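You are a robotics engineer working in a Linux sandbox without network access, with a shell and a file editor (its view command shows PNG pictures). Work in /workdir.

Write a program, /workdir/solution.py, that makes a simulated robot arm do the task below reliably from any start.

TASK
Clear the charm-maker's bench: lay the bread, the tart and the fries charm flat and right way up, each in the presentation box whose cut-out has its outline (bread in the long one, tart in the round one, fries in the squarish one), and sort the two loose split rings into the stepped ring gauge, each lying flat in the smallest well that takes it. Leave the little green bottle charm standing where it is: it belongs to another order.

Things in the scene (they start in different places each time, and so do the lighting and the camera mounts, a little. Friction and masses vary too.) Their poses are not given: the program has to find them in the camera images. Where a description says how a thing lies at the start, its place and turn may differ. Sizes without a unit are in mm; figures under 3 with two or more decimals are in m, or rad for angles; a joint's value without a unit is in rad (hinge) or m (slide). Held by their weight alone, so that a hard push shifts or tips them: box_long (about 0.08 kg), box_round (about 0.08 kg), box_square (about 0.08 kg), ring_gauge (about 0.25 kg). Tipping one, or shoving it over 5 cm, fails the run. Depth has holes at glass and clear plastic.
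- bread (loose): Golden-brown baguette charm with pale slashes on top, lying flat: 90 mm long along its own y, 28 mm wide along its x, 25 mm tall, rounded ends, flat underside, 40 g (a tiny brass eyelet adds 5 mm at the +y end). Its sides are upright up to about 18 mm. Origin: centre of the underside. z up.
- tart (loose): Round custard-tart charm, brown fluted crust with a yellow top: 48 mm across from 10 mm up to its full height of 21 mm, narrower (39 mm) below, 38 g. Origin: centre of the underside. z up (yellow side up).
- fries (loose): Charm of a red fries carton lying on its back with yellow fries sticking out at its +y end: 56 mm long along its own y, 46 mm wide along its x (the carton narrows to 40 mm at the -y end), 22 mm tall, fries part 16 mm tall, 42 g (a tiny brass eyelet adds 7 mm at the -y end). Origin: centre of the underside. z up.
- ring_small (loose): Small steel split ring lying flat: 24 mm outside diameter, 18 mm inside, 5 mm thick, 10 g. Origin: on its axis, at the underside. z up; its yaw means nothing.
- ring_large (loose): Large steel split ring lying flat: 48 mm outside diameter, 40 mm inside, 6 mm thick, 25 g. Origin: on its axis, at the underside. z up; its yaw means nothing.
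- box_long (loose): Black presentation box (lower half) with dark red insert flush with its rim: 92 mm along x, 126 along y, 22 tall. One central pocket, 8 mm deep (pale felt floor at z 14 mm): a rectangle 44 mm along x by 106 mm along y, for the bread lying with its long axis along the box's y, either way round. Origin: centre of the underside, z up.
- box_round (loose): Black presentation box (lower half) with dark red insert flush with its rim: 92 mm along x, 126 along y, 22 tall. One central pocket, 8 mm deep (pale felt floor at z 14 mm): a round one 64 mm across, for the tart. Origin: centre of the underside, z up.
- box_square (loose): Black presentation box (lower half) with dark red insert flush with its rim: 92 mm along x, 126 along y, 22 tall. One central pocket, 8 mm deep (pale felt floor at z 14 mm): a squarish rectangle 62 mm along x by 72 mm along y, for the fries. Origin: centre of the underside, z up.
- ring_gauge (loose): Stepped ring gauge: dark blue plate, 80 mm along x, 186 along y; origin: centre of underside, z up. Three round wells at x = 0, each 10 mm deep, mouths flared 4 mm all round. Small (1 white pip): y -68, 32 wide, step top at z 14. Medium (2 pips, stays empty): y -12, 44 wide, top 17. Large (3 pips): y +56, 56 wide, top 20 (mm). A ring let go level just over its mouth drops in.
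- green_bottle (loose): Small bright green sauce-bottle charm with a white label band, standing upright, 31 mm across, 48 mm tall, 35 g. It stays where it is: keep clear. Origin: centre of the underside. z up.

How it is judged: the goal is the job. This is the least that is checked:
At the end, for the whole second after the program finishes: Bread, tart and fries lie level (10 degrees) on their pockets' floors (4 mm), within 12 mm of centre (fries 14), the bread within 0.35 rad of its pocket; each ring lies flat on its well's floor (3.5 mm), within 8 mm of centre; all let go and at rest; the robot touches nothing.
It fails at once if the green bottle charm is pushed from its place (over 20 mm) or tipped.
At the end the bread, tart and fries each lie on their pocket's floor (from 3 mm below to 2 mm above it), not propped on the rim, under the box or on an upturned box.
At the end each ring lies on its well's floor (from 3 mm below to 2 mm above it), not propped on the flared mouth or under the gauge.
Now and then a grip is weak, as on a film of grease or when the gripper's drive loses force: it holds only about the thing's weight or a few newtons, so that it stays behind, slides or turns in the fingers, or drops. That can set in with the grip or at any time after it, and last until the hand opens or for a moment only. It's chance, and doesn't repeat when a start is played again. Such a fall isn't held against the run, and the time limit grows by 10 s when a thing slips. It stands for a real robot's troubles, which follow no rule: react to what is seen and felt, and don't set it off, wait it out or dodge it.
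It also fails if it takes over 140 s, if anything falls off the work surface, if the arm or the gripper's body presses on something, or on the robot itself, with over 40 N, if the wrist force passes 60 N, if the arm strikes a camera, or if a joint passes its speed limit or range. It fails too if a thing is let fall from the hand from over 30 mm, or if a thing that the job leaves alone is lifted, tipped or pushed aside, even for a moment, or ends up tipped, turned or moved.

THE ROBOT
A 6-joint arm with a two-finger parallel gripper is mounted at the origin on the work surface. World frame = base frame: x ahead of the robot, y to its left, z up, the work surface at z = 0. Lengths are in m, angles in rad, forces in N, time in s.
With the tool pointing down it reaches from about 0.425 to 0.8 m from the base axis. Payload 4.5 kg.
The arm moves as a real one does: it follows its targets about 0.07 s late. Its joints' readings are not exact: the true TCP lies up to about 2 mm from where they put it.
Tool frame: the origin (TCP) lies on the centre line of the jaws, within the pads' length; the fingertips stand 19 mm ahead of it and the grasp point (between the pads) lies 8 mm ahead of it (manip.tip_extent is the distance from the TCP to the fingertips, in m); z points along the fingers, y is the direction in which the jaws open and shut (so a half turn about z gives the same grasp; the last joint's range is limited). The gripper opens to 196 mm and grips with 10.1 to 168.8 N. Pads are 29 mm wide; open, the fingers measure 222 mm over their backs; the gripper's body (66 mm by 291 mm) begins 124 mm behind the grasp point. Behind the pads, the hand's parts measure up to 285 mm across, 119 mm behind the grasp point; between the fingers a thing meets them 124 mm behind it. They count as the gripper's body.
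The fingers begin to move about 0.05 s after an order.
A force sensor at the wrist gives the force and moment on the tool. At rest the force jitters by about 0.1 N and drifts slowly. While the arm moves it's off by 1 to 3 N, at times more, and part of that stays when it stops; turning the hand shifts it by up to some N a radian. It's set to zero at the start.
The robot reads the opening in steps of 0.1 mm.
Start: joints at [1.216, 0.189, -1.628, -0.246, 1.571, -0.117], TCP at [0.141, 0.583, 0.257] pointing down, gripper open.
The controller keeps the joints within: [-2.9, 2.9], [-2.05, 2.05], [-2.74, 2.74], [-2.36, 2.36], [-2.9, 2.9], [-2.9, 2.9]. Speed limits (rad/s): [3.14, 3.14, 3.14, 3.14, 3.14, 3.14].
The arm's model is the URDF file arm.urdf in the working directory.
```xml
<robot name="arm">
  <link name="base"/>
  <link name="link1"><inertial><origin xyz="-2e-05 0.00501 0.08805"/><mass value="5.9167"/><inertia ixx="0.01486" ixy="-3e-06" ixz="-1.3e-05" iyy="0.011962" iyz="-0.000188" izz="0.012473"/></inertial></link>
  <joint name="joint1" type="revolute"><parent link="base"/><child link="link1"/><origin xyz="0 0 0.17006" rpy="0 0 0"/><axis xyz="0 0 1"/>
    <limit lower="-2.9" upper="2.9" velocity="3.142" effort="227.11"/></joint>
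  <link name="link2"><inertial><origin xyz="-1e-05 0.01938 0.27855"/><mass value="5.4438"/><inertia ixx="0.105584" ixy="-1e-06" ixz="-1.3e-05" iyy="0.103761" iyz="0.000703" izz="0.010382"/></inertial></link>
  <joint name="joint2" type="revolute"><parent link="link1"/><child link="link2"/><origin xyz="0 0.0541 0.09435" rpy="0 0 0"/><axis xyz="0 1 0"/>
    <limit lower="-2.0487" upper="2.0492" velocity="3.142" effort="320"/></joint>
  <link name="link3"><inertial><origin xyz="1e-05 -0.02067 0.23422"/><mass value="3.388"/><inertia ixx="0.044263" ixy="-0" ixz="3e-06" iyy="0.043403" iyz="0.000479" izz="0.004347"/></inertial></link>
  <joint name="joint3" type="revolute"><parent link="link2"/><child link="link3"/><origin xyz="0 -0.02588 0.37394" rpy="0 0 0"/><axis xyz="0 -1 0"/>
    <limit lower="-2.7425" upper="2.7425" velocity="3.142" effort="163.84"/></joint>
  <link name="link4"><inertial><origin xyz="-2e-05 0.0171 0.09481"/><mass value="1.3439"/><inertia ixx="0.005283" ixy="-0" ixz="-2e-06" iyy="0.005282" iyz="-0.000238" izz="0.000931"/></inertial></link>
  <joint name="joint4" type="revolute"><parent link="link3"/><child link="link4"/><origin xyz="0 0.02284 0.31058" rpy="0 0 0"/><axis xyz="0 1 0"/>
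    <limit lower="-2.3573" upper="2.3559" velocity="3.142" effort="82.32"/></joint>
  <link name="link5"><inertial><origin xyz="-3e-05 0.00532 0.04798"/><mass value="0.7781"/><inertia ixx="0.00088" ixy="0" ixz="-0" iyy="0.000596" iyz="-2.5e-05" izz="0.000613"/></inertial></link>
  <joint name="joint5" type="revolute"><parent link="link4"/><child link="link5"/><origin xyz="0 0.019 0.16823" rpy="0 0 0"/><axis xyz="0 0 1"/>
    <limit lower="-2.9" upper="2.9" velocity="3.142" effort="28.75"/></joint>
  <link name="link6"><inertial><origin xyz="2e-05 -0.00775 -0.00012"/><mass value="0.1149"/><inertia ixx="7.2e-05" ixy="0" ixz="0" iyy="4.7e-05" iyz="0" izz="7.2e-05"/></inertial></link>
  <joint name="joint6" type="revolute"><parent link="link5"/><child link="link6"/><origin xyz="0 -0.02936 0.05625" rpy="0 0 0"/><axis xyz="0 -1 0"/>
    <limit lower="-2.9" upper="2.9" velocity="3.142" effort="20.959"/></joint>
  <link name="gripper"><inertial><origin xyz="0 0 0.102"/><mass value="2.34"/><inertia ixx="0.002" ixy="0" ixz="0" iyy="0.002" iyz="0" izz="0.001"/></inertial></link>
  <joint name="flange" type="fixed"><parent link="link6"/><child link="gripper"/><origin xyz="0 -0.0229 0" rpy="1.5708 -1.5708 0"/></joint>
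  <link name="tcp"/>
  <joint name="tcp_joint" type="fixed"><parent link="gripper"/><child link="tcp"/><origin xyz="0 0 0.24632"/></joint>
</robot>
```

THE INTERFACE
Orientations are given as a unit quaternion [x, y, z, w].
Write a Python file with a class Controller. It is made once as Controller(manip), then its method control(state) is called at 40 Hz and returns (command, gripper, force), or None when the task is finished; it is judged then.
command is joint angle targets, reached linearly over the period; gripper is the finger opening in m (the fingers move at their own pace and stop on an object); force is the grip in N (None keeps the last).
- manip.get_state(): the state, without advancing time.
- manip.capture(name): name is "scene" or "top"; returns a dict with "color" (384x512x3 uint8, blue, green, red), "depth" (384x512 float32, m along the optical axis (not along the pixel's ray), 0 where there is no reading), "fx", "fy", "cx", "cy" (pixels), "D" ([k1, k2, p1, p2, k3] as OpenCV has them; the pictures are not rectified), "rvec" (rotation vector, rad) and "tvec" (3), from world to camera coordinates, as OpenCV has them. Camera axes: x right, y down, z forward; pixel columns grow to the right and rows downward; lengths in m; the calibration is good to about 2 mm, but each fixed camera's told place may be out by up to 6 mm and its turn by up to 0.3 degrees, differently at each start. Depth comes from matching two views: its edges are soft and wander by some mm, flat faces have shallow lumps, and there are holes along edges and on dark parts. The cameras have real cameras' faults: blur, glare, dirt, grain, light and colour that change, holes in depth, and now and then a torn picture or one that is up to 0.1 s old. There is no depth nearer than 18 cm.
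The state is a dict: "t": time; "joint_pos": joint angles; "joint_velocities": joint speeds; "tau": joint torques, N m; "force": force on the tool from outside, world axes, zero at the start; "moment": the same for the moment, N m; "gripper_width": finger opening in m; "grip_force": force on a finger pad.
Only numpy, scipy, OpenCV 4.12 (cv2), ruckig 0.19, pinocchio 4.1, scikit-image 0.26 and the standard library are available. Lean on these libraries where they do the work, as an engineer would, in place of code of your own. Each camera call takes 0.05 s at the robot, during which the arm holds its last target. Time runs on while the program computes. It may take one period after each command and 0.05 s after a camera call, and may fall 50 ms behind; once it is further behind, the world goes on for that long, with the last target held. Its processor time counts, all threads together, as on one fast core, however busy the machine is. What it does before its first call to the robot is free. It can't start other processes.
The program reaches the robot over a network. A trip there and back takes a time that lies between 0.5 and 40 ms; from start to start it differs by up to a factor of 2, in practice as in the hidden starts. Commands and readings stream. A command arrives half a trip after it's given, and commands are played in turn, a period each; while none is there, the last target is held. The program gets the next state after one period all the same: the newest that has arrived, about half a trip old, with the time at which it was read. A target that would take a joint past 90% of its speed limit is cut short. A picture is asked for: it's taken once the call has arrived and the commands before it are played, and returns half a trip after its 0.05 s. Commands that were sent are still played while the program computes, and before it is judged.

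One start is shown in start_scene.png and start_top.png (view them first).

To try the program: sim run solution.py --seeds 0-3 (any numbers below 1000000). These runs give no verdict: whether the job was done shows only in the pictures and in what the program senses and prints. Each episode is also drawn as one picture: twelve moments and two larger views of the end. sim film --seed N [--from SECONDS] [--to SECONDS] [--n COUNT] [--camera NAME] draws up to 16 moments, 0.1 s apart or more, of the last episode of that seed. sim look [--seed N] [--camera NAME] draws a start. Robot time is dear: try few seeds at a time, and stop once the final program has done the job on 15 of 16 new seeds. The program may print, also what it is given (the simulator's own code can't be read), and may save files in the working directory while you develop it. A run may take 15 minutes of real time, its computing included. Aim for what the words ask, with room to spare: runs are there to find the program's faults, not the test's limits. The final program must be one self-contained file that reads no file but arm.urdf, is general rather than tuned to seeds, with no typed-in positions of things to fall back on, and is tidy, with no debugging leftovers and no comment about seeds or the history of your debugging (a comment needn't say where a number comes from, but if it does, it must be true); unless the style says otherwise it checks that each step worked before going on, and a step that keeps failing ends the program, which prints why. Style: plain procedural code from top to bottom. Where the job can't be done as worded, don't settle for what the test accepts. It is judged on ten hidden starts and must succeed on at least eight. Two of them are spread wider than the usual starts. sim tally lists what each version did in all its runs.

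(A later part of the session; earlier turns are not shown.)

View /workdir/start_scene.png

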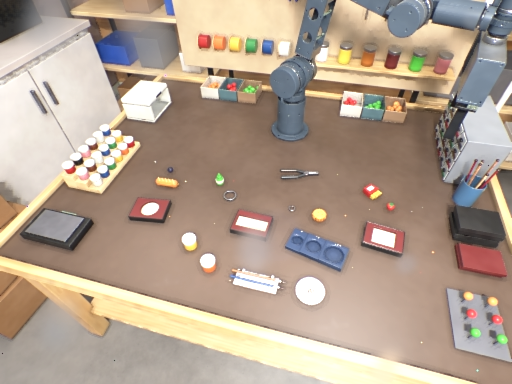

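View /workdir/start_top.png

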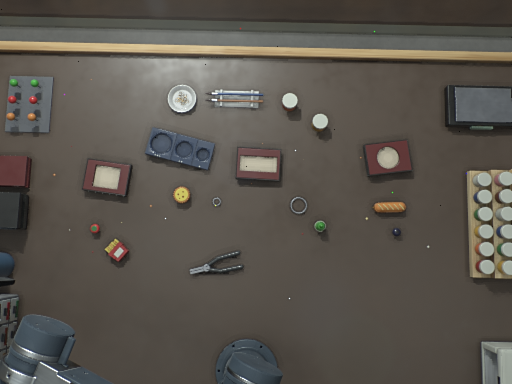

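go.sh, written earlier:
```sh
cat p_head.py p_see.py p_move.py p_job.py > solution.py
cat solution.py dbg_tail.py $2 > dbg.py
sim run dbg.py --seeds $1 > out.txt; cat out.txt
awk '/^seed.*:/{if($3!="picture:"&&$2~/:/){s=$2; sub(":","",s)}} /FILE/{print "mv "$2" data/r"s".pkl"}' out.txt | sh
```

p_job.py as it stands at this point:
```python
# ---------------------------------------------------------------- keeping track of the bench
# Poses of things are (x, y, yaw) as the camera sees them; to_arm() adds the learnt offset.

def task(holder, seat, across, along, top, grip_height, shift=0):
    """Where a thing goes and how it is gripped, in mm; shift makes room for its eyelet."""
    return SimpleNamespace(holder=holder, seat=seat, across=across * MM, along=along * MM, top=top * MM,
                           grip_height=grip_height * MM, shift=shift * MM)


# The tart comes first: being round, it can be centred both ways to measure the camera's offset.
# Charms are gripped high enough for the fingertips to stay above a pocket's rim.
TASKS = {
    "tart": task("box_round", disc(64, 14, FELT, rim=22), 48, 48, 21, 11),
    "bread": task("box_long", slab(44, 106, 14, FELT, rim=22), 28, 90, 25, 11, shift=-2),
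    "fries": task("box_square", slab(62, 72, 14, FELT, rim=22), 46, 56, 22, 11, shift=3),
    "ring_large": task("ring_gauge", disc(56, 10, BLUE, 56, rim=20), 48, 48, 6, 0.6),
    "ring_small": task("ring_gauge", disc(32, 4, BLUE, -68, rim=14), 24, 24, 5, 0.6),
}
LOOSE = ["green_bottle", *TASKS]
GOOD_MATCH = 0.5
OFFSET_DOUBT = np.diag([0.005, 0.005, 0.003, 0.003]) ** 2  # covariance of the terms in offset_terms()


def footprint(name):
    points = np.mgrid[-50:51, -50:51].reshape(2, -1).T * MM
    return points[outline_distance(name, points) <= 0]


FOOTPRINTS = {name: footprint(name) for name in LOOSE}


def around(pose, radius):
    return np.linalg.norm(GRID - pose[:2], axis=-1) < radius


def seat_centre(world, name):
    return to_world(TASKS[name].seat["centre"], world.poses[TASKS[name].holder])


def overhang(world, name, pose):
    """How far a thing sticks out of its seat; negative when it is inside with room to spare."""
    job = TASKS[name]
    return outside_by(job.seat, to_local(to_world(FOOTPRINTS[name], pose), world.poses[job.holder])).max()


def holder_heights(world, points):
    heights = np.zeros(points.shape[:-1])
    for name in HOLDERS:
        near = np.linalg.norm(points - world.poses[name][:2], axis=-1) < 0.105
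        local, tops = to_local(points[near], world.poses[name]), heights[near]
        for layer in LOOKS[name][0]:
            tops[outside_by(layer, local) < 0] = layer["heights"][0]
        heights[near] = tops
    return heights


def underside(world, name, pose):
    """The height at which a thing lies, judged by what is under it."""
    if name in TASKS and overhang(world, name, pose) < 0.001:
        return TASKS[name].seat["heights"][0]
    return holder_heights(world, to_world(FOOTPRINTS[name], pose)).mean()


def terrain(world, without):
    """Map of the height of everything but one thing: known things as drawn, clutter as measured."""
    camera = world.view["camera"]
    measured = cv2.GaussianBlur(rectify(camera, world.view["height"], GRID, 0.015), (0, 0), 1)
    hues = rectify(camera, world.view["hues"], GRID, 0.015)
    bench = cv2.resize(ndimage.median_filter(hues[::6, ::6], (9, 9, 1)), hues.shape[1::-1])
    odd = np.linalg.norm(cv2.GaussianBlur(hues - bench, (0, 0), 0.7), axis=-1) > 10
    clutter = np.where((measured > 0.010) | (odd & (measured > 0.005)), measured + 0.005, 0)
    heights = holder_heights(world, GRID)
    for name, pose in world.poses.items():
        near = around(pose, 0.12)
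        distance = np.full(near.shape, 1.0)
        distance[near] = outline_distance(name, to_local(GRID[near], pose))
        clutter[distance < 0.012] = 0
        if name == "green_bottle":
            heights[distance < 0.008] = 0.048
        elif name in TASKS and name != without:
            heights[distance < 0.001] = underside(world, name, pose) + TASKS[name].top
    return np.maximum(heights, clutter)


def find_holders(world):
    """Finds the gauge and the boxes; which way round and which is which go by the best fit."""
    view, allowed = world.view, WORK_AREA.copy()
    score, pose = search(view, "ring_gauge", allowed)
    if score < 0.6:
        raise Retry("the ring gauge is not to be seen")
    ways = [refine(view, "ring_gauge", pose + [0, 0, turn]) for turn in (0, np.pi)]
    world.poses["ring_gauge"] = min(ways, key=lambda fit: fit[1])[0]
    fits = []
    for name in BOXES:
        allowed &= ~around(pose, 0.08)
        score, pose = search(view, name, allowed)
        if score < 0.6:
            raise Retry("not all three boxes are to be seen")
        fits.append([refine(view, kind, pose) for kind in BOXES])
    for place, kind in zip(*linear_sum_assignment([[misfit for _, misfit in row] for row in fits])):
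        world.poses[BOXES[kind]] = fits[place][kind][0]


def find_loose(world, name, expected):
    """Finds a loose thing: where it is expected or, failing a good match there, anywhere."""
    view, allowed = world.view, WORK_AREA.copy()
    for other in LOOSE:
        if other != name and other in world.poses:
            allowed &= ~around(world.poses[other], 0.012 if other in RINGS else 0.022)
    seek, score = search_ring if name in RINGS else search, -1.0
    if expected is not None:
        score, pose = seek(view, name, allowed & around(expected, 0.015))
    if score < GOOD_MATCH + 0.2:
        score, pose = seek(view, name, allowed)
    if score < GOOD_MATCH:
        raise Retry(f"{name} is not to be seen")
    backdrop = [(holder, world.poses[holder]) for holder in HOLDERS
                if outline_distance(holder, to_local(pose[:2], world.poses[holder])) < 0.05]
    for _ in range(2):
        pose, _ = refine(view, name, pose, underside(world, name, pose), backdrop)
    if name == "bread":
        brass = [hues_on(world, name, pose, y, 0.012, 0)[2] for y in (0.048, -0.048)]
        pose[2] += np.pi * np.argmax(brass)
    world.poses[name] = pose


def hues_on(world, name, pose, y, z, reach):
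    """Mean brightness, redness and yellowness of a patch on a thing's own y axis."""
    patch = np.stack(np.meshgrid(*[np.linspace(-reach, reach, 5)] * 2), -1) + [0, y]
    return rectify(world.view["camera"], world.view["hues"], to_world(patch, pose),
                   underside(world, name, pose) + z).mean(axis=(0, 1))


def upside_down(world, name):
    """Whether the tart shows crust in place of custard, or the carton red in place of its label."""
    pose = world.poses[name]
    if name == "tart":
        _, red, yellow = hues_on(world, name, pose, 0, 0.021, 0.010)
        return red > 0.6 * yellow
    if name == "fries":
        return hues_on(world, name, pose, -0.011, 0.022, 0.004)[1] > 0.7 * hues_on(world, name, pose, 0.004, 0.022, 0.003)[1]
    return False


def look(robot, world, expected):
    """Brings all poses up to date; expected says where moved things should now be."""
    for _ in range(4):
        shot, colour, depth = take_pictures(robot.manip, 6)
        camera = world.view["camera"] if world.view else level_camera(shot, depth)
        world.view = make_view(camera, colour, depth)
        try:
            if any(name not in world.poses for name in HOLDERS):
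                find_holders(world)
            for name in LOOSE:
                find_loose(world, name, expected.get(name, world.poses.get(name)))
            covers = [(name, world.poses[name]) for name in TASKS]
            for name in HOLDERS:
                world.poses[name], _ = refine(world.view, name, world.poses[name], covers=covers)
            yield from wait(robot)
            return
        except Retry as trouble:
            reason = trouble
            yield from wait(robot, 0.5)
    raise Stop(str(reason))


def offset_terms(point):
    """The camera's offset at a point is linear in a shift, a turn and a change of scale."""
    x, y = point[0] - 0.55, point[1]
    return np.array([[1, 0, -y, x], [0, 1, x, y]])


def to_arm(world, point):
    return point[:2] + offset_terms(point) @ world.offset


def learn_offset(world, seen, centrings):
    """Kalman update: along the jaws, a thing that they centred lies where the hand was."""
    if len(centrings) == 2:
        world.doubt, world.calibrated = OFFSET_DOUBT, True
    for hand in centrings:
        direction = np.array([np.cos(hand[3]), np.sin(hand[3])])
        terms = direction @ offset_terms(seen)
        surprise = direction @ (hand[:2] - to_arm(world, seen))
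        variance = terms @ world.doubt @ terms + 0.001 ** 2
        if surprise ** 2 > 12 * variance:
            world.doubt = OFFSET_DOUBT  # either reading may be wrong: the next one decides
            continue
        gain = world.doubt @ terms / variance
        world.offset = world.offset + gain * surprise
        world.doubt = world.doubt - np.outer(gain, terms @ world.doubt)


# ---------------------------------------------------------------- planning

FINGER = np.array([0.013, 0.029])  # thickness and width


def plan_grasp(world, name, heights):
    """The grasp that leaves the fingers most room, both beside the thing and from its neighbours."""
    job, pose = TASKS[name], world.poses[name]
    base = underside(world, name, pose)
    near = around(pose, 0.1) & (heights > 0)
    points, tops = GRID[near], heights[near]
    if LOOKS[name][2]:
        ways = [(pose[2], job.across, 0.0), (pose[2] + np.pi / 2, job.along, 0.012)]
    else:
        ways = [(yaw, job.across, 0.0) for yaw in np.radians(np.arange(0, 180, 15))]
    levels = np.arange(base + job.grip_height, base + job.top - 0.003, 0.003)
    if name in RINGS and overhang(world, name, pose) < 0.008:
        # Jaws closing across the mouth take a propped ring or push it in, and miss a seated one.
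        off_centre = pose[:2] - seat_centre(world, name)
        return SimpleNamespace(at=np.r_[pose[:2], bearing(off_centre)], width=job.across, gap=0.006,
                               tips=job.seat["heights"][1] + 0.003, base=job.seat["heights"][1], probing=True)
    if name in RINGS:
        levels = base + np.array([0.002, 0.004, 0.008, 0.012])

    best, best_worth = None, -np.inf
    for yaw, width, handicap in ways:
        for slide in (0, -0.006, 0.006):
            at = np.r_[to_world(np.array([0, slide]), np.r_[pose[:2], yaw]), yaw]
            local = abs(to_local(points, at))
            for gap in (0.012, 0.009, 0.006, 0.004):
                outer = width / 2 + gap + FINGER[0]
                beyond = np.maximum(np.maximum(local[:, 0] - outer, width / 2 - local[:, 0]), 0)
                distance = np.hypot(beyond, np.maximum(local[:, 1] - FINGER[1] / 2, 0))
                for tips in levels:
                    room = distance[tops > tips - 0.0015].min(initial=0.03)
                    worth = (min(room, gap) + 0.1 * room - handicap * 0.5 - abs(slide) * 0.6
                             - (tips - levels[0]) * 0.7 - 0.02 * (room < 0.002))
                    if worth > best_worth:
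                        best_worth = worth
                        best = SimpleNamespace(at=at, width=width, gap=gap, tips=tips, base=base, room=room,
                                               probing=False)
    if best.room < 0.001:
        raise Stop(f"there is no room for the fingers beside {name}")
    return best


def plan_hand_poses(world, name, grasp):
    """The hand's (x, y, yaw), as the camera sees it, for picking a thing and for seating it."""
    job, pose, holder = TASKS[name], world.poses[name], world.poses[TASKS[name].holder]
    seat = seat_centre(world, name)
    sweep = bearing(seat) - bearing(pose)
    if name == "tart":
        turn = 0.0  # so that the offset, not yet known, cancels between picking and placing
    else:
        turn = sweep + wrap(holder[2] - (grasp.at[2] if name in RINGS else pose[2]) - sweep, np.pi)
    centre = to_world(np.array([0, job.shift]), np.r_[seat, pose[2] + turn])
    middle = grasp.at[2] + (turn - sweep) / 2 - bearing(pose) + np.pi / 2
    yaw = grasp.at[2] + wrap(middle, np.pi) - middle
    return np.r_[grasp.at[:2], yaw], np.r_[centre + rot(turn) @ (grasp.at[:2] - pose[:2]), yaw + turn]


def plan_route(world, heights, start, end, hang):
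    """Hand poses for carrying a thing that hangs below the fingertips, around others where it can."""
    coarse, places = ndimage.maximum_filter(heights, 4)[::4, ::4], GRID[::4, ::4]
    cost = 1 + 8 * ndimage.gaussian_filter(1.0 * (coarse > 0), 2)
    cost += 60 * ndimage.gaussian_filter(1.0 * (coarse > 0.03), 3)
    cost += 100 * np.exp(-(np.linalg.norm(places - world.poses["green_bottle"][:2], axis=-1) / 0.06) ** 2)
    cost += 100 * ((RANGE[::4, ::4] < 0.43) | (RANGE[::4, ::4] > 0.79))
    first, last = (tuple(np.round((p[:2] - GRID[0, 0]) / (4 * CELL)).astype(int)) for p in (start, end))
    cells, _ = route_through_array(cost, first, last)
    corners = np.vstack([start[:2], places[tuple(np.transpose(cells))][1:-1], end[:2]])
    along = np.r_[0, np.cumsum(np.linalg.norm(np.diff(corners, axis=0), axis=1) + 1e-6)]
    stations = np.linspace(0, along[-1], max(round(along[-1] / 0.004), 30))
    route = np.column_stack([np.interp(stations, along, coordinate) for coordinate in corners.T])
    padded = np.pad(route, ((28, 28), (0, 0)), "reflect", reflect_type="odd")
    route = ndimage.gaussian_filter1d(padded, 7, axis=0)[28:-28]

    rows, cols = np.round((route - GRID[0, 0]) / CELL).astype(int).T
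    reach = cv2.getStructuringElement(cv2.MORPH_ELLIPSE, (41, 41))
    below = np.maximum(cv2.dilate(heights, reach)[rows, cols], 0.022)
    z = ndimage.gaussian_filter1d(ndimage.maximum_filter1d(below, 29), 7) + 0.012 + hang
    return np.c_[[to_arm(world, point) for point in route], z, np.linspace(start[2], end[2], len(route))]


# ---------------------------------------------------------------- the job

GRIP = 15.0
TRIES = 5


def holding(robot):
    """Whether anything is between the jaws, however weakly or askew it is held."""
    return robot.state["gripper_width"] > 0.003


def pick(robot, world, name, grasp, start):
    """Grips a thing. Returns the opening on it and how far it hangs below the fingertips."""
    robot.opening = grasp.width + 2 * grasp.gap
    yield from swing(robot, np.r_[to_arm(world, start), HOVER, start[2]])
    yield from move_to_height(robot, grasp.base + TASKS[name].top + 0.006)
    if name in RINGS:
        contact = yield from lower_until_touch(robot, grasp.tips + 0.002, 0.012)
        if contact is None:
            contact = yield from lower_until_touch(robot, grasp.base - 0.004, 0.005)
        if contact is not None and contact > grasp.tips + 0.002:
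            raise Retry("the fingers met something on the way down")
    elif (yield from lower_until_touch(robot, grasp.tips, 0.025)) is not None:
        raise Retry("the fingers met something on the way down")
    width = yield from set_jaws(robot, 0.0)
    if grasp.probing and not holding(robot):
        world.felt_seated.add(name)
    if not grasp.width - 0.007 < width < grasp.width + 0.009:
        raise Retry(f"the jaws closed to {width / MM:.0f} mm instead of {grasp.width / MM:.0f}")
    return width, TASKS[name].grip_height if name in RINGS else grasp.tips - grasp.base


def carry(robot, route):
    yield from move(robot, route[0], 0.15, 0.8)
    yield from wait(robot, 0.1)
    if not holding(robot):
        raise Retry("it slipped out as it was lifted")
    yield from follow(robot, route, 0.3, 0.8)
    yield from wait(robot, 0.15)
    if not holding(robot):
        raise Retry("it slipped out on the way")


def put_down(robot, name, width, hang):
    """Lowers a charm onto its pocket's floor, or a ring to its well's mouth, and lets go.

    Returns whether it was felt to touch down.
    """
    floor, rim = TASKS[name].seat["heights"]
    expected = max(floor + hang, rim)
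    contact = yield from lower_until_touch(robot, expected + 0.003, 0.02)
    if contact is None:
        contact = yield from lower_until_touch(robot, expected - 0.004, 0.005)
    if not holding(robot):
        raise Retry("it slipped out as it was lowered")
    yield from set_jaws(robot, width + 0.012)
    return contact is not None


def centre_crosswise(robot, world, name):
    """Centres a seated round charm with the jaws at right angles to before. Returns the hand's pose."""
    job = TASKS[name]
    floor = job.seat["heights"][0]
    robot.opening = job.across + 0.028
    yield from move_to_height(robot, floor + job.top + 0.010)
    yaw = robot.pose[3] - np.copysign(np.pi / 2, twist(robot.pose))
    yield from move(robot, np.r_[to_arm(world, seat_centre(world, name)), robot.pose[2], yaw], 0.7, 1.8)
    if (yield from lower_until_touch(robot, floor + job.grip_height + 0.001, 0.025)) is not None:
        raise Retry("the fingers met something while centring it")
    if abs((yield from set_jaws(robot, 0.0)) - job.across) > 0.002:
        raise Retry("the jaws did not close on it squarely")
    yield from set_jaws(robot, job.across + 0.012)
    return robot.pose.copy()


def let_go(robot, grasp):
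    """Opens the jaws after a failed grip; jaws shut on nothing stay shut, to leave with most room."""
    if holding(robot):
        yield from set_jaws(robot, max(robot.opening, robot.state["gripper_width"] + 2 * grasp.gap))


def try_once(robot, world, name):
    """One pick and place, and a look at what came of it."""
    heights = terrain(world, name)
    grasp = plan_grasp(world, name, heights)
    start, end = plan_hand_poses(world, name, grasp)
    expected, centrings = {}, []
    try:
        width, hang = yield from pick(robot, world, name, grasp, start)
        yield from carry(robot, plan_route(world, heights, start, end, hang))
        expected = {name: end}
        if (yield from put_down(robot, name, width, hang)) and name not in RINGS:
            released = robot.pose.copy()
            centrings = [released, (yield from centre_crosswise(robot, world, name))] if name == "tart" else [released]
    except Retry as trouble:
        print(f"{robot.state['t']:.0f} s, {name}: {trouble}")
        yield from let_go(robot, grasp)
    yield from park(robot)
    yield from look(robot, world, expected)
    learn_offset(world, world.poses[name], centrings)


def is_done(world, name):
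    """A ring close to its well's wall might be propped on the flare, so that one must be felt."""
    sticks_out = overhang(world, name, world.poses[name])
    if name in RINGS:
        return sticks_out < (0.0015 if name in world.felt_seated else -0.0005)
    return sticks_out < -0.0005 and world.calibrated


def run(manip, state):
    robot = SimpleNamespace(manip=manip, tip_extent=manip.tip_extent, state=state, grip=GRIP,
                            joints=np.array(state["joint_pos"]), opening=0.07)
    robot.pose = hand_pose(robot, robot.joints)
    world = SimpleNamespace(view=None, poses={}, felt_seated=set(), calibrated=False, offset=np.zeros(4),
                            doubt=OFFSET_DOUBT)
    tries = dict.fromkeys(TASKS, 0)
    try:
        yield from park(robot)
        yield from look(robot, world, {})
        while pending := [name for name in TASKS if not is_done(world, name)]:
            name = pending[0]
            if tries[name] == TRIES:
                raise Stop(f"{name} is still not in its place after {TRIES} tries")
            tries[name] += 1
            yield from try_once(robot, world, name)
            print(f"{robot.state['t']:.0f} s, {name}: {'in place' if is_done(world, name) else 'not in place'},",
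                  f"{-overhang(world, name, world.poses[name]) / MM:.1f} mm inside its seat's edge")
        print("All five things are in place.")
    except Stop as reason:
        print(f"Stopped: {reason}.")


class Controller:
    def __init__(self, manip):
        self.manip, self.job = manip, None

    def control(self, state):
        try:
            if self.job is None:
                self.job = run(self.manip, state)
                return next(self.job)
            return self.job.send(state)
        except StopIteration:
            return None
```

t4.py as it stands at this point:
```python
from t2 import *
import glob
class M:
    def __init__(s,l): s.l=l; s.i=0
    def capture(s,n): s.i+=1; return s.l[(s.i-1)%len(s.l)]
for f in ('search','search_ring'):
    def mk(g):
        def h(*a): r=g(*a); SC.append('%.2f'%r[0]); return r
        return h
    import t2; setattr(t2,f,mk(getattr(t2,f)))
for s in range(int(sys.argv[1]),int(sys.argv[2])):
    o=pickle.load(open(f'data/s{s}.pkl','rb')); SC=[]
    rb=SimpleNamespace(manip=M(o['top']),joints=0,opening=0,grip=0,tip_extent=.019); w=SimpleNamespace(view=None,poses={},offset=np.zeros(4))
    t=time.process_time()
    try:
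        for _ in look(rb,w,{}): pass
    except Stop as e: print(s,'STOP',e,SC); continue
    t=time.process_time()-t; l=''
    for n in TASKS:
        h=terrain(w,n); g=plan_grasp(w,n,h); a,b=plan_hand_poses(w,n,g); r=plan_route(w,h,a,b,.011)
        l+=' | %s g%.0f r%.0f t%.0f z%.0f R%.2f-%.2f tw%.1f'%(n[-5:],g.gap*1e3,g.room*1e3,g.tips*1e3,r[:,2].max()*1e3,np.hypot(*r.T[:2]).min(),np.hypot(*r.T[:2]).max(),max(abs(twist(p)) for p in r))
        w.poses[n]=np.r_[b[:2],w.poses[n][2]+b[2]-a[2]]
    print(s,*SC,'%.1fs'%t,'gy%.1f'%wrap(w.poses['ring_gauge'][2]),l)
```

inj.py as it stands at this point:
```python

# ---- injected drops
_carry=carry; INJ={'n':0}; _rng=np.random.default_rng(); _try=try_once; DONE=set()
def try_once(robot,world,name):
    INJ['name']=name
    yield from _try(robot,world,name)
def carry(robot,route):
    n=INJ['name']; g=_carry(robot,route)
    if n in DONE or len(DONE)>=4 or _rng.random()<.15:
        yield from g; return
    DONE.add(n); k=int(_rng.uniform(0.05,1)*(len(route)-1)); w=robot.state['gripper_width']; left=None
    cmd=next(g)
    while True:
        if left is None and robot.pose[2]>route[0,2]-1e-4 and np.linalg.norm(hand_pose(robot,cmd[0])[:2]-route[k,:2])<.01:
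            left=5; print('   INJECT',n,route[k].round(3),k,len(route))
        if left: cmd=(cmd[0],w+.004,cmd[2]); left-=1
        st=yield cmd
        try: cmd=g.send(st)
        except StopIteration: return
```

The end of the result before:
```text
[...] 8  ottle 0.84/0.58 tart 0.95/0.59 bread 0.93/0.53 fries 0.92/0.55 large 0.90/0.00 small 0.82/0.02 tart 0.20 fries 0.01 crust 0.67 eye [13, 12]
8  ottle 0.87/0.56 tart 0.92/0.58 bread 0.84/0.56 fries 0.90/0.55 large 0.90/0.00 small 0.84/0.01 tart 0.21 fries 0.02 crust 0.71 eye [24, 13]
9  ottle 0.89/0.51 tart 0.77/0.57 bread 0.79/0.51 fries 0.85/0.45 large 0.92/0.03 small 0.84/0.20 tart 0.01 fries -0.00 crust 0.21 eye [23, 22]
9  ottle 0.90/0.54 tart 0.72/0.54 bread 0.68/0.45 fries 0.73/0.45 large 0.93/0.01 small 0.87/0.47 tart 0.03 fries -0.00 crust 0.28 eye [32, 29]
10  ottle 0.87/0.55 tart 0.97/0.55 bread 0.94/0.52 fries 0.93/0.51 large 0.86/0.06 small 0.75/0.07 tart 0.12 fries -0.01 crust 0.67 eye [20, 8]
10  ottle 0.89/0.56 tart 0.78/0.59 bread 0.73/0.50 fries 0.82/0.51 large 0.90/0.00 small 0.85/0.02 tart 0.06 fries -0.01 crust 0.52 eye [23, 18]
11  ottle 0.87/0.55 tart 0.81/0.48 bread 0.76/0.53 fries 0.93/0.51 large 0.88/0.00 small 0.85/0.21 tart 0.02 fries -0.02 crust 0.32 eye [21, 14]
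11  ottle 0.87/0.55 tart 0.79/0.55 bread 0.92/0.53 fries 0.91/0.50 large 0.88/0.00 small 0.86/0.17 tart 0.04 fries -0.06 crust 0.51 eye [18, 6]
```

```bash
cd /workdir; python3 - <<'E'
s=open('p_job.py').read()
a=s.index('def terrain'); b=s.index('def find_holders')
s=s[:a]+'''def distance_map(name, pose):
    near = around(pose, 0.12)
    distance = np.ones(near.shape)
    distance[near] = outline_distance(name, to_local(GRID[near], pose))
    return distance


def find_clutter(world):
    """Map of the height of whatever else stands on the bench; low things must also differ in colour."""
    camera = world.view["camera"]
    measured = cv2.GaussianBlur(rectify(camera, world.view["height"], GRID, 0.015), (0, 0), 1)
    hues = rectify(camera, world.view["hues"], GRID, 0.015)
    bench = cv2.resize(ndimage.median_filter(hues[::6, ::6], (9, 9, 1)), hues.shape[1::-1])
    odd = np.linalg.norm(cv2.GaussianBlur(hues - bench, (0, 0), 0.7), axis=-1) > 10
    clutter = np.where((measured > 0.010) | (odd & (measured > 0.005)), measured + 0.005, 0)
    for name, pose in world.poses.items():
        clutter[distance_map(name, pose) < 0.012] = 0
    return clutter


def terrain(world, without):
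    """Map of the height of everything but one thing, with a margin around the bottle."""
    heights = np.maximum(holder_heights(world, GRID), world.clutter)
    for name, job in TASKS.items():
        if name != without:
            covered = distance_map(name, world.poses[name]) < 0.001
            heights[covered] = np.maximum(heights[covered], underside(world, name, world.poses[name]) + job.top)
    heights[distance_map("green_bottle", world.poses["green_bottle"]) < 0.008] = 0.048
    return heights


'''+s[b:]
s=s.replace('''    view, allowed = world.view, WORK_AREA.copy()
    for other in LOOSE:''','''    view, allowed = world.view, WORK_AREA & (world.clutter < 0.016)
    for other in LOOSE:''')
s=s.replace('''        score, pose = seek(view, name, allowed)
''','''        best_score, best_pose = seek(view, name, allowed)
        if score < GOOD_MATCH or best_score > score + 0.1:
            score, pose = best_score, best_pose
''')
s=s.replace('''        yield from look(robot, world, {})
''','''        yield from look(robot, world, {})
        world.clutter = find_clutter(world)
''')
s=s.replace('''calibrated=False, offset=np.zeros(4),
                            doubt=OFFSET_DOUBT)''','''clutter=np.zeros(RANGE.shape),
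                            calibrated=False, offset=np.zeros(4), doubt=OFFSET_DOUBT)''')
s=s.replace('''    learn_offset(world, world.poses[name], centrings)
''','''    learn_offset(world, world.poses[name], centrings)
    if upside_down(world, name):
        raise Stop(f"{name} has fallen upside down, and I have no way to turn it over")
''')
s=s.replace('''    return width, TASKS[name].grip_height if''','''    if name == "bread" and width < 0.026:
        yield from let_go(robot, grasp)
        raise Stop("bread is too narrow in the jaws: it lies on its side, and I have no way to right it")
    return width, TASKS[name].grip_height if''')
s=s.replace('''    except Stop as reason:
        print(f"Stopped: {reason}.")
''','''    except Stop as reason:
        print(f"Stopped: {reason}.")
        if robot.pose[2] < HOVER and robot.opening > 0:
            yield from move_to_height(robot, HOVER)
''')
open('p_job.py','w').write(s)
E
sed -i 's/poses={},offset=np.zeros(4))/poses={},offset=np.zeros(4),clutter=np.zeros(RANGE.shape))/; s/    t=time.process_time()-t; l=..$/&; w.clutter=find_clutter(w)/' t4.py
cat > inj2.py <<'E'

_php=plan_hand_poses; SEEN=set(); _rng=np.random.default_rng()
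TASKS['bread'].shift=.006; TASKS['fries'].shift=-.005
def plan_hand_poses(world,name,grasp):
    a,b=_php(world,name,grasp)
    if name in RINGS and name not in SEEN:
        SEEN.add(name); t=_rng.uniform(0,6.28); d=_rng.uniform(.006,.009); b[:2]+=d*np.array([np.cos(t),np.sin(t)]); print('   INJECT',name,round(d,4),round(t,2))
    if name=='bread': TASKS[name].shift=-.002
    if name=='fries': TASKS[name].shift=.003
    return a,b
E
time sh go.sh 12-15 inj2.py | grep -v -e look -e FILE
```

```text
seed 12: ran (71.68 s, 3.35 s of it while the program computed)
  peaks (forces smoothed over 0.04 s; joint_speed as a share of its limit): {'wrist_N': 11.12, 'joint_speed': 0.64}
  printed:
       grasp tart {'at': [0.435, 0.1528, 0.0], 'width': 0.048, 'gap': 0.012, 'tips': 0.011, 'base': 0.0, 'room': 0.03, 'probing': 0.0}
       jaws 47.5 f 15.0
       touch 25.2 (floor 21.0 v 5)
       jaws 47.5 f 15.0
       offset [ 3.8  0.7  0.5 -0.2] resid [-0.2, -0.0]
    19 s, tart: in place, 3.8 mm inside its seat's edge
       grasp bread {'at': [0.5169, 0.1982, 0.8566], 'width': 0.028, 'gap': 0.012, 'tips': 0.011, 'base': 0.0, 'room': 0.03, 'probing': 0.0}
       jaws 27.9 f 15.0
       touch 24.9 (floor 21.0 v 5)
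       offset [ 3.6  0.7  0.8 -0.1] resid [0.1]
    31 s, bread: in place, 0.7 mm inside its seat's edge
       grasp fries {'at': [0.4474, -0.2745, 2.982], 'width': 0.046, 'gap': 0.012, 'tips': 0.011, 'base': 0.0, 'room': 0.0298, 'probing': 0.0}
       jaws 45.9 f 15.0
       touch 25.2 (floor 21.0 v 5)
       offset [ 3.1  0.4  1.9 -0.9] resid [-0.4]
    44 s, fries: in place, 4.7 mm inside its seat's edge
       grasp ring_large {'at': [0.4908, 0.3524, 1.0472], 'width': 0.048, 'gap': 0.012, 'tips': 0.002, 'base': 0.0, 'room': 0.03, 'probing': 0.0}
       INJECT ring_large 0.0068 4.7
       touch 0.8 (floor -4.0 v 5)
       jaws 46.5 f 15.0
       touch 20.8 (floor 16.0 v 5)
    57 s, ring_large: in place, 2.2 mm inside its seat's edge
       grasp ring_small {'at': [0.4342, -0.0612, 2.3562], 'width': 0.024, 'gap': 0.012, 'tips': 0.002, 'base': 0.0, 'room': 0.03, 'probing': 0.0}
       INJECT ring_small 0.008 2.64
       touch 0.5 (floor -4.0 v 5)
       jaws 22.6 f 15.0
       touch 14.7 (floor 10.0 v 5)
    70 s, ring_small: in place, 2.8 mm inside its seat's edge
    All five things are in place.
seed 13: ran (71.18 s, 3.41 s of it while the program computed)
  peaks (forces smoothed over 0.04 s; joint_speed as a share of its limit): {'wrist_N': 11.99, 'joint_speed': 0.64}
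  printed:
       grasp tart {'at': [0.4906, -0.1409, 1.8326], 'width': 0.048, 'gap': 0.012, 'tips': 0.011, 'base': 0.0, 'room': 0.03, 'probing': 0.0}
       jaws 47.5 f 15.0
       touch 25.1 (floor 21.0 v 5)
       jaws 47.5 f 15.0
       offset [ 1.1 -3.  -0.   0.1] resid [0.1, -0.0]
    18 s, tart: in place, 4.9 mm inside its seat's edge
       grasp bread {'at': [0.536, -0.0371, 3.2358], 'width': 0.028, 'gap': 0.012, 'tips': 0.011, 'base': 0.0, 'room': 0.0225, 'probing': 0.0}
       jaws 27.9 f 15.0
       touch 25.1 (floor 21.0 v 5)
       offset [ 1.7 -3.2  1.5  0.2] resid [-0.8]
    30 s, bread: in place, 3.3 mm inside its seat's edge
       grasp fries {'at': [0.4906, 0.3116, 5.7541], 'width': 0.046, 'gap': 0.012, 'tips': 0.011, 'base': 0.0, 'room': 0.03, 'probing': 0.0}
       jaws 45.9 f 15.0
       touch 22.7 (floor 21.0 v 5)
       offset [ 1.8 -3.1  1.3  0.2] resid [0.1]
    42 s, fries: in place, 2.7 mm inside its seat's edge
       grasp ring_large {'at': [0.397, -0.3022, 0.0], 'width': 0.048, 'gap': 0.012, 'tips': 0.002, 'base': 0.0, 'room': 0.03, 'probing': 0.0}
       INJECT ring_large 0.007 5.16
       touch 0.7 (floor -4.0 v 5)
       jaws 47.5 f 15.0
       touch 20.9 (floor 16.0 v 5)
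    56 s, ring_large: in place, 3.4 mm inside its seat's edge
       grasp ring_small {'at': [0.5187, -0.2426, 1.0472], 'width': 0.024, 'gap': 0.012, 'tips': 0.002, 'base': 0.0, 'room': 0.03, 'probing': 0.0}
       INJECT ring_small 0.0087 1.11
       touch 0.8 (floor -4.0 v 5)
       jaws 22.2 f 15.0
       touch 14.9 (floor 10.0 v 5)
    70 s, ring_small: in place, 2.1 mm inside its seat's edge
    All five things are in place.
seed 14: ran (73.78 s, 3.0 s of it while the program computed)
  peaks (forces smoothed over 0.04 s; joint_speed as a share of its limit): {'wrist_N': 11.03, 'joint_speed': 0.64}
  printed:
       grasp tart {'at': [0.5262, -0.171, 0.0], 'width': 0.048, 'gap': 0.012, 'tips': 0.011, 'base': 0.0, 'room': 0.03, 'probing': 0.0}
       jaws 47.5 f 15.0
       touch 27.5 (floor 21.0 v 5)
       jaws 47.5 f 15.0
       offset [ 3.1 -4.5 -0.1 -0.4] resid [0.1, 0.2]
    19 s, tart: in place, 2.4 mm inside its seat's edge
       grasp bread {'at': [0.4013, -0.3315, 1.5412], 'width': 0.028, 'gap': 0.012, 'tips': 0.011, 'base': 0.0, 'room': 0.03, 'probing': 0.0}
       jaws 27.9 f 15.0
       touch 25.1 (floor 21.0 v 5)
       offset [ 3.1 -4.5 -0.2 -0.5] resid [-0.0]
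    32 s, bread: in place, 1.2 mm inside its seat's edge
       grasp fries {'at': [0.5086, 0.3993, 4.9003], 'width': 0.046, 'gap': 0.012, 'tips': 0.011, 'base': 0.0, 'room': 0.03, 'probing': 0.0}
       jaws 45.9 f 15.0
       touch 24.9 (floor 21.0 v 5)
       offset [ 3.  -4.4 -0.5 -0.6] resid [0.1]
    45 s, fries: in place, 1.1 mm inside its seat's edge
       grasp ring_large {'at': [0.4155, 0.083, 1.0472], 'width': 0.048, 'gap': 0.012, 'tips': 0.002, 'base': 0.0, 'room': 0.03, 'probing': 0.0}
       INJECT ring_large 0.0074 6.14
       touch 0.7 (floor -4.0 v 5)
       jaws 47.2 f 15.0
       touch 20.8 (floor 16.0 v 5)
    59 s, ring_large: in place, 1.4 mm inside its seat's edge
       grasp ring_small {'at': [0.5017, -0.2272, 0.5236], 'width': 0.024, 'gap': 0.012, 'tips': 0.002, 'base': 0.0, 'room': 0.03, 'probing': 0.0}
       INJECT ring_small 0.0068 2.27
       touch 0.8 (floor -4.0 v 5)
       jaws 22.8 f 15.0
       touch 14.8 (floor 10.0 v 5)
    72 s, ring_small: in place, 1.9 mm inside its seat's edge
    All five things are in place.
seed 15: ran (79.07 s, 3.73 s of it while the program computed)
  peaks (forces smoothed over 0.04 s; joint_speed as a share of its limit): {'wrist_N': 10.66, 'joint_speed': 0.64}
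  printed:
       grasp tart {'at': [0.3652, 0.3988, 0.0], 'width': 0.048, 'gap': 0.012, 'tips': 0.011, 'base': 0.0, 'room': 0.03, 'probing': 0.0}
       jaws 47.5 f 15.0
       touch 25.0 (floor 21.0 v 5)
       jaws 47.5 f 15.0
       offset [-2.8  1.  -0.3 -0.1] resid [-0.1, -0.0]
    19 s, tart: in place, 4.9 mm inside its seat's edge
       grasp bread {'at': [0.5071, 0.3075, 1.0146], 'width': 0.028, 'gap': 0.012, 'tips': 0.011, 'base': 0.0, 'room': 0.0157, 'probing': 0.0}
       jaws 27.9 f 15.0
       touch 25.0 (floor 21.0 v 5)
       offset [-2.6  1.  -0.5  0.1] resid [-0.1]
    32 s, bread: in place, 1.2 mm inside its seat's edge
       grasp fries {'at': [0.524, -0.4328, 0.4348], 'width': 0.046, 'gap': 0.012, 'tips': 0.011, 'base': 0.0, 'room': 0.03, 'probing': 0.0}
       jaws 45.9 f 15.0
       touch 24.7 (floor 21.0 v 5)
       offset [-2.7  1.  -0.5  0.1] resid [0.1]
    43 s, fries: in place, 3.6 mm inside its seat's edge
       grasp ring_large {'at': [0.4179, 0.1743, 0.0], 'width': 0.048, 'gap': 0.012, 'tips': 0.002, 'base': 0.0, 'room': 0.03, 'probing': 0.0}
       INJECT ring_large 0.0087 1.66
       touch 0.5 (floor -4.0 v 5)
       jaws 46.5 f 15.0
       touch 21.0 (floor 16.0 v 5)
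    56 s, ring_large: not in place, -5.3 mm inside its seat's edge
       grasp ring_large {'at': [0.5617, 0.4933, 1.5067], 'width': 0.048, 'gap': 0.006, 'tips': 0.023, 'base': 0.02, 'probing': 1.0}
       touch 20.5 (floor 16.0 v 5)
       jaws 0.4 f 0.0
    61 s, ring_large: the jaws closed to 0 mm instead of 48
    64 s, ring_large: in place, 2.7 mm inside its seat's edge
       grasp ring_small {'at': [0.423, -0.1157, 0.0], 'width': 0.024, 'gap': 0.012, 'tips': 0.002, 'base': 0.0, 'room': 0.03, 'probing': 0.0}
       INJECT ring_small 0.0066 3.56
       touch 0.5 (floor -4.0 v 5)
       jaws 22.2 f 15.0
       touch 14.9 (floor 10.0 v 5)
    78 s, ring_small: in place, 2.2 mm inside its seat's edge
    All five things are in place.
seed 12 drawn, picture: /workdir/pics/film_35_12.png
seed 13 drawn, picture: /workdir/pics/film_35_13.png
seed 14 drawn, picture: /workdir/pics/film_35_14.png
seed 15 drawn, picture: /workdir/pics/film_35_15.png
4 run

real	3m14.382s
user	0m0.071s
sys	0m0.025s
```

```bash
cd /workdir; python3 - <<'E'
s=open('p_job.py').read()
s=s.replace('''    if name == "bread":
        brass = [hues_on(world, name, pose, y, 0.012, 0)[2] for y in (0.048, -0.048)]
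        pose[2] += np.pi * np.argmax(brass)
''','').replace(', shift=-2)',')').replace('shift=3)','shift=2)')
s=s.replace('''    if name == "bread" and width''','''    world.felt_seated.discard(name)
    if name == "bread" and width''')
open('p_job.py','w').write(s)
s=open('inj.py').read()
s=s.replace("INJ['name']=name","INJ['name']=name; INJ['w']=world")
s=s.replace("k=int(_rng.uniform(0.05,1)*(len(route)-1));","W=INJ['w']; h=TASKS[n].holder; d=outline_distance(h,to_local(route[:,:2],W.poses[h])); k=int(np.argmin(abs(d-_rng.uniform(-.012,.014))));")
open('inj3.py','w').write(s)
E
time sh go.sh 16-19 inj3.py | grep -v -e FILE -e offset
```

```text
seed 16: ran (105.9 s, 5.6 s of it while the program computed)
  peaks (forces smoothed over 0.04 s; joint_speed as a share of its limit): {'wrist_N': 10.54, 'joint_speed': 0.64}
  printed:
       look t=3.9 gauge 0.88 _long 0.92 round 0.94 quare 0.92 ottle 0.92 tart 0.94 bread 0.90 fries 0.95 large 0.88 small 0.79
       grasp tart {'at': [0.5384, -0.1338, 0.0], 'width': 0.048, 'gap': 0.012, 'tips': 0.011, 'base': 0.0, 'room': 0.03, 'probing': 0.0}
       jaws 47.5 f 15.0
       INJECT tart [0.601 0.137 0.045 0.   ] 75 92
    10 s, tart: it slipped out on the way
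       look t=12.8 ottle 0.91 tart 0.32 tart 0.83 bread 0.90 fries 0.95 large 0.87 small 0.76
    13 s, tart: not in place, -52.1 mm inside its seat's edge
       grasp tart {'at': [0.6007, 0.1416, 0.0], 'width': 0.048, 'gap': 0.012, 'tips': 0.0249, 'base': 0.0139, 'room': 0.03, 'probing': 0.0}
       jaws 47.5 f 15.0
       touch 22.8 (floor 21.0 v 5)
       jaws 47.5 f 15.0
       look t=26.8 ottle 0.92 tart 0.90 bread 0.90 fries 0.95 large 0.87 small 0.79
    27 s, tart: in place, 2.8 mm inside its seat's edge
       grasp bread {'at': [0.34, -0.4036, 0.4596], 'width': 0.028, 'gap': 0.012, 'tips': 0.011, 'base': 0.0, 'room': 0.03, 'probing': 0.0}
       jaws 27.9 f 15.0
       INJECT bread [ 0.45   0.015  0.045 -3.155] 115 135
    34 s, bread: it slipped out on the way
       look t=37.0 ottle 0.92 tart 0.91 bread 0.19 bread 0.84 fries 0.95 large 0.88 small 0.78
    37 s, bread: not in place, -54.7 mm inside its seat's edge
       grasp bread {'at': [0.441, 0.0209, 1.5009], 'width': 0.09, 'gap': 0.012, 'tips': 0.011, 'base': 0.0, 'room': 0.0076, 'probing': 0.0}
       jaws 89.3 f 15.0
       touch 24.9 (floor 21.0 v 5)
       look t=47.7 ottle 0.92 tart 0.89 bread 0.86 fries 0.95 large 0.87 small 0.79
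    48 s, bread: in place, 7.1 mm inside its seat's edge
       grasp fries {'at': [0.4698, -0.2447, 3.2345], 'width': 0.046, 'gap': 0.012, 'tips': 0.011, 'base': 0.0, 'room': 0.0155, 'probing': 0.0}
       jaws 45.9 f 15.0
       INJECT fries [ 0.538 -0.282  0.045 -3.035] 19 33
    53 s, fries: it slipped out on the way
       look t=56.0 ottle 0.91 tart 0.90 bread 0.84 fries 0.02 fries 0.79 large 0.88 small 0.79
    56 s, fries: not in place, -59.0 mm inside its seat's edge
       grasp fries {'at': [0.5142, -0.2955, 4.814], 'width': 0.056, 'gap': 0.012, 'tips': 0.0114, 'base': 0.0004, 'room': 0.0115, 'probing': 0.0}
       jaws 56.3 f 14.9
       touch 25.0 (floor 21.0 v 5)
       look t=66.2 ottle 0.92 tart 0.89 bread 0.85 fries 0.79 large 0.88 small 0.78
    66 s, fries: in place, 1.3 mm inside its seat's edge
       grasp ring_large {'at': [0.4097, 0.0962, 0.7854], 'width': 0.048, 'gap': 0.012, 'tips': 0.002, 'base': 0.0, 'room': 0.03, 'probing': 0.0}
       touch 0.6 (floor -4.0 v 5)
       jaws 47.1 f 15.0
       INJECT ring_large [ 0.608 -0.073  0.035 -2.792] 93 107
    74 s, ring_large: it slipped out on the way
       look t=77.0 ottle 0.92 tart 0.89 bread 0.85 fries 0.79 large 0.00 large 0.89 small 0.79
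    77 s, ring_large: not in place, -63.0 mm inside its seat's edge
       grasp ring_large {'at': [0.586, -0.0833, 1.8326], 'width': 0.048, 'gap': 0.012, 'tips': 0.002, 'base': 0.0, 'room': 0.0093, 'probing': 0.0}
       touch 0.9 (floor -4.0 v 5)
       jaws 46.3 f 15.0
       touch 20.9 (floor 16.0 v 5)
       look t=90.1 ottle 0.92 tart 0.89 bread 0.85 fries 0.78 large 0.91 small 0.79
    90 s, ring_large: in place, 2.1 mm inside its seat's edge
       grasp ring_small {'at': [0.4865, 0.3134, 0.7854], 'width': 0.024, 'gap': 0.012, 'tips': 0.002, 'base': 0.0, 'room': 0.03, 'probing': 0.0}
       touch 0.7 (floor -4.0 v 5)
       jaws 22.3 f 15.0
       touch 14.9 (floor 10.0 v 5)
       look t=104.6 ottle 0.92 tart 0.90 bread 0.84 fries 0.79 large 0.92 small 0.88
    105 s, ring_small: in place, 3.2 mm inside its seat's edge
    All five things are in place.
seed 17: ran (77.36 s, 3.55 s of it while the program computed)
  peaks (forces smoothed over 0.04 s; joint_speed as a share of its limit): {'wrist_N': 12.39, 'joint_speed': 0.64}
  printed:
       look t=2.9 gauge 0.82 _long 0.93 round 0.93 quare 0.93 ottle 0.92 tart 0.98 bread 0.94 fries 0.89 large 0.89 small 0.77
       grasp tart {'at': [0.3841, -0.2349, 0.7854], 'width': 0.048, 'gap': 0.012, 'tips': 0.011, 'base': 0.0, 'room': 0.0217, 'probing': 0.0}
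       jaws 47.5 f 15.0
       touch 25.1 (floor 21.0 v 5)
       jaws 47.5 f 15.0
       look t=19.0 ottle 0.92 tart 0.89 bread 0.94 fries 0.89 large 0.88 small 0.77
    19 s, tart: in place, 1.6 mm inside its seat's edge
       grasp bread {'at': [0.4559, -0.0092, 0.9628], 'width': 0.028, 'gap': 0.012, 'tips': 0.011, 'base': 0.0, 'room': 0.03, 'probing': 0.0}
       jaws 27.9 f 15.0
       INJECT bread [ 0.48   0.192  0.045 -2.93 ] 52 73
    26 s, bread: it slipped out on the way
       look t=28.4 ottle 0.92 tart 0.89 bread 0.19 bread 0.92 fries 0.89 large 0.90 small 0.77
    28 s, bread: not in place, -77.6 mm inside its seat's edge
       grasp bread {'at': [0.4359, 0.243, 1.5342], 'width': 0.09, 'gap': 0.012, 'tips': 0.011, 'base': 0.0, 'room': 0.0238, 'probing': 0.0}
       jaws 89.3 f 15.0
       touch 25.0 (floor 21.0 v 5)
       look t=38.7 ottle 0.92 tart 0.88 bread 0.84 fries 0.90 large 0.89 small 0.77
    39 s, bread: in place, 6.6 mm inside its seat's edge
       grasp fries {'at': [0.4689, 0.3889, 5.3035], 'width': 0.046, 'gap': 0.012, 'tips': 0.017, 'base': 0.0, 'room': 0.0185, 'probing': 0.0}
       jaws 45.6 f 15.0
       touch 30.8 (floor 27.0 v 5)
       look t=50.6 ottle 0.92 tart 0.90 bread 0.85 fries 0.84 large 0.88 small 0.76
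    51 s, fries: in place, 7.0 mm inside its seat's edge
       grasp ring_large {'at': [0.4064, 0.1867, 1.309], 'width': 0.048, 'gap': 0.012, 'tips': 0.002, 'base': 0.0, 'room': 0.03, 'probing': 0.0}
       touch 0.7 (floor -4.0 v 5)
       jaws 46.6 f 15.0
       touch 20.9 (floor 16.0 v 5)
       look t=64.0 ottle 0.92 tart 0.90 bread 0.84 fries 0.84 large 0.87 small 0.76
    64 s, ring_large: in place, 2.1 mm inside its seat's edge
       grasp ring_small {'at': [0.5138, -0.1172, 0.0], 'width': 0.024, 'gap': 0.012, 'tips': 0.002, 'base': 0.0, 'room': 0.03, 'probing': 0.0}
       touch 0.7 (floor -4.0 v 5)
       jaws 22.2 f 15.0
       touch 14.9 (floor 10.0 v 5)
       look t=76.0 ottle 0.92 tart 0.89 bread 0.85 fries 0.85 large 0.87 small 0.76
    76 s, ring_small: in place, 3.1 mm inside its seat's edge
    All five things are in place.
seed 18: ran (83.41 s, 5.13 s of it while the program computed)
  peaks (forces smoothed over 0.04 s; joint_speed as a share of its limit): {'wrist_N': 5.31, 'joint_speed': 0.64}
  printed:
       look t=3.1 gauge 0.91 _long 0.90 round 0.93 quare 0.93 ottle 0.86 tart 0.86 bread 0.83 fries 0.89 large 0.91 small 0.85
       grasp tart {'at': [0.4374, 0.3872, 0.0], 'width': 0.048, 'gap': 0.012, 'tips': 0.011, 'base': 0.0, 'room': 0.03, 'probing': 0.0}
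       jaws 47.5 f 15.0
       INJECT tart [0.503 0.327 0.045 0.   ] 22 43
    8 s, tart: it slipped out on the way
       look t=10.6 ottle 0.86 tart 0.16 tart 0.87 bread 0.86 fries 0.90 large 0.91 small 0.87
    11 s, tart: not in place, -72.8 mm inside its seat's edge
       grasp tart {'at': [0.4927, 0.3156, 1.309], 'width': 0.048, 'gap': 0.012, 'tips': 0.0113, 'base': 0.0003, 'room': 0.0108, 'probing': 0.0}
       jaws 47.7 f 15.0
       touch 24.7 (floor 21.0 v 5)
       jaws 47.5 f 15.0
       look t=24.5 ottle 0.86 tart 0.88 bread 0.86 fries 0.89 large 0.91 small 0.87
    24 s, tart: in place, 5.8 mm inside its seat's edge
       grasp bread {'at': [0.4702, 0.0545, 0.1521], 'width': 0.028, 'gap': 0.012, 'tips': 0.011, 'base': 0.0, 'room': 0.03, 'probing': 0.0}
       jaws 27.9 f 14.9
       INJECT bread [ 0.568 -0.376  0.045 -3.361] 123 134
    32 s, bread: it slipped out on the way
       look t=34.2 ottle 0.88 tart 0.61 tart 0.61 bread 0.13 bread 0.75 fries 0.89 large 0.89 small 0.87
    34 s, bread: not in place, -30.5 mm inside its seat's edge
       grasp bread {'at': [0.5711, -0.3769, -0.1468], 'width': 0.028, 'gap': 0.012, 'tips': 0.0299, 'base': 0.0189, 'room': 0.03, 'probing': 0.0}
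       jaws 27.9 f 15.0
       touch 22.9 (floor 21.0 v 5)
       look t=44.6 ottle 0.86 tart 0.61 tart 0.61 bread 0.81 fries 0.88 large 0.89 small 0.87
    45 s, bread: in place, 5.0 mm inside its seat's edge
       grasp fries {'at': [0.4399, 0.1568, 3.7308], 'width': 0.046, 'gap': 0.012, 'tips': 0.011, 'base': 0.0, 'room': 0.03, 'probing': 0.0}
       jaws 45.9 f 15.0
       INJECT fries [ 0.535  0.072  0.045 -2.866] 33 48
    51 s, fries: it slipped out on the way
       look t=53.7 ottle 0.87 tart 0.89 bread 0.50 bread 0.51 fries 0.07 fries 0.72 large 0.91 small 0.86
    54 s, fries: not in place, -67.4 mm inside its seat's edge
       grasp fries {'at': [0.5424, 0.0618, 5.062], 'width': 0.056, 'gap': 0.012, 'tips': 0.011, 'base': 0.0, 'room': 0.0109, 'probing': 0.0}
       jaws 57.4 f 14.9
       touch 24.6 (floor 21.0 v 5)
       look t=64.6 ottle 0.86 tart 0.89 bread 0.50 bread 0.51 fries 0.78 large 0.91 small 0.87
    65 s, fries: in place, 0.5 mm inside its seat's edge
       grasp bread {'at': [0.5576, 0.2179, 1.5157], 'width': 0.028, 'gap': 0.012, 'tips': 0.0386, 'base': 0.0216, 'room': 0.03, 'probing': 0.0}
       jaws 0.4 f 0.0
    68 s, bread: the jaws closed to 0 mm instead of 28
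       look t=70.4 ottle 0.86 tart 0.88 bread 0.50 bread 0.50 fries 0.83 large 0.91 small 0.87
    70 s, bread: not in place, -560.2 mm inside its seat's edge
       grasp bread {'at': [0.5571, 0.2178, 1.5127], 'width': 0.028, 'gap': 0.012, 'tips': 0.0384, 'base': 0.0214, 'room': 0.03, 'probing': 0.0}
       jaws 0.4 f 0.0
    74 s, bread: the jaws closed to 0 mm instead of 28
       look t=76.2 ottle 0.87 tart 0.89 bread 0.51 bread 0.51 fries 0.84 large 0.91 small 0.87
    76 s, bread: not in place, -560.1 mm inside its seat's edge
       grasp bread {'at': [0.5571, 0.2178, 1.5151], 'width': 0.028, 'gap': 0.012, 'tips': 0.0385, 'base': 0.0215, 'room': 0.03, 'probing': 0.0}
       jaws 0.4 f 0.0
    79 s, bread: the jaws closed to 0 mm instead of 28
       look t=82.1 ottle 0.87 tart 0.88 bread 0.51 bread 0.51 fries 0.83 large 0.91 small 0.87
    82 s, bread: not in place, -560.2 mm inside its seat's edge
    Stopped: bread is still not in its place after 5 tries.
seed 19: ran (94.45 s, 4.49 s of it while the program computed)
  peaks (forces smoothed over 0.04 s; joint_speed as a share of its limit): {'wrist_N': 13.83, 'joint_speed': 0.64}
  printed:
       look t=3.0 gauge 0.80 _long 0.92 round 0.92 quare 0.91 ottle 0.87 tart 0.95 bread 0.87 fries 0.91 large 0.86 small 0.80
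       grasp tart {'at': [0.5229, 0.2855, 1.309], 'width': 0.048, 'gap': 0.012, 'tips': 0.011, 'base': 0.0, 'room': 0.03, 'probing': 0.0}
       jaws 47.5 f 15.0
       INJECT tart [ 0.622  0.002  0.045 -1.833] 84 96
    9 s, tart: it slipped out on the way
       look t=11.7 ottle 0.86 tart 0.11 tart 0.83 bread 0.87 fries 0.92 large 0.86 small 0.80
    12 s, tart: not in place, -26.0 mm inside its seat's edge
       grasp tart {'at': [0.6306, -0.0011, 0.0], 'width': 0.048, 'gap': 0.012, 'tips': 0.0258, 'base': 0.0148, 'room': 0.03, 'probing': 0.0}
       jaws 47.5 f 15.0
       touch 22.8 (floor 21.0 v 5)
       jaws 47.5 f 15.0
       look t=26.1 ottle 0.86 tart 0.90 bread 0.87 fries 0.91 large 0.86 small 0.80
    26 s, tart: in place, 3.6 mm inside its seat's edge
       grasp bread {'at': [0.4512, -0.3928, 1.9828], 'width': 0.028, 'gap': 0.012, 'tips': 0.011, 'base': 0.0, 'room': 0.03, 'probing': 0.0}
       jaws 27.9 f 15.0
       INJECT bread [ 0.606 -0.286  0.045 -0.442] 51 65
    31 s, bread: it slipped out on the way
       look t=34.1 ottle 0.88 tart 0.91 bread 0.16 bread 0.82 fries 0.92 large 0.86 small 0.80
    34 s, bread: not in place, -0.4 mm inside its seat's edge
       grasp bread {'at': [0.6532, -0.2908, 2.9154], 'width': 0.028, 'gap': 0.012, 'tips': 0.025, 'base': 0.014, 'room': 0.03, 'probing': 0.0}
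       jaws 27.9 f 15.0
       touch 24.8 (floor 21.0 v 5)
       look t=44.9 ottle 0.87 tart 0.91 bread 0.83 fries 0.92 large 0.86 small 0.80
    45 s, bread: in place, 7.0 mm inside its seat's edge
       grasp fries {'at': [0.4657, 0.0627, 0.6584], 'width': 0.046, 'gap': 0.012, 'tips': 0.011, 'base': 0.0, 'room': 0.03, 'probing': 0.0}
       jaws 45.9 f 15.0
       touch 25.4 (floor 21.0 v 5)
       look t=56.8 ottle 0.86 tart 0.91 bread 0.84 fries 0.86 large 0.86 small 0.80
    57 s, fries: in place, 6.6 mm inside its seat's edge
       grasp ring_large {'at': [0.5187, 0.1637, 0.0], 'width': 0.048, 'gap': 0.012, 'tips': 0.002, 'base': 0.0, 'room': 0.03, 'probing': 0.0}
       touch 0.6 (floor -4.0 v 5)
       jaws 47.5 f 15.0
       touch 20.7 (floor 16.0 v 5)
       look t=68.7 ottle 0.87 tart 0.91 bread 0.83 fries 0.86 large 0.90 small 0.80
    69 s, ring_large: in place, 2.5 mm inside its seat's edge
       grasp ring_small {'at': [0.4743, 0.4353, 0.5236], 'width': 0.024, 'gap': 0.012, 'tips': 0.002, 'base': 0.0, 'room': 0.03, 'probing': 0.0}
       touch 0.8 (floor -4.0 v 5)
       jaws 22.8 f 15.0
       INJECT ring_small [ 0.527 -0.235  0.035 -3.035] 179 194
    78 s, ring_small: it slipped out on the way
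       look t=80.7 ottle 0.87 tart 0.91 bread 0.83 fries 0.86 large 0.90 small 0.00 small 0.88
    81 s, ring_small: not in place, -67.3 mm inside its seat's edge
       grasp ring_small {'at': [0.5473, -0.2346, 1.5708], 'width': 0.024, 'gap': 0.012, 'tips': 0.002, 'base': 0.0, 'room': 0.0153, 'probing': 0.0}
       touch 0.8 (floor -4.0 v 5)
       jaws 22.3 f 15.0
       touch 14.7 (floor 10.0 v 5)
       look t=93.1 ottle 0.87 tart 0.91 bread 0.83 fries 0.87 large 0.90 small 0.91
    93 s, ring_small: in place, 2.7 mm inside its seat's edge
    All five things are in place.
seed 16 drawn, picture: /workdir/pics/film_39_16.png
seed 17 drawn, picture: /workdir/pics/film_39_17.png
seed 18 drawn, picture: /workdir/pics/film_39_18.png
seed 19 drawn, picture: /workdir/pics/film_39_19.png
4 run

real	4m27.612s
user	0m0.068s
sys	0m0.034s
```

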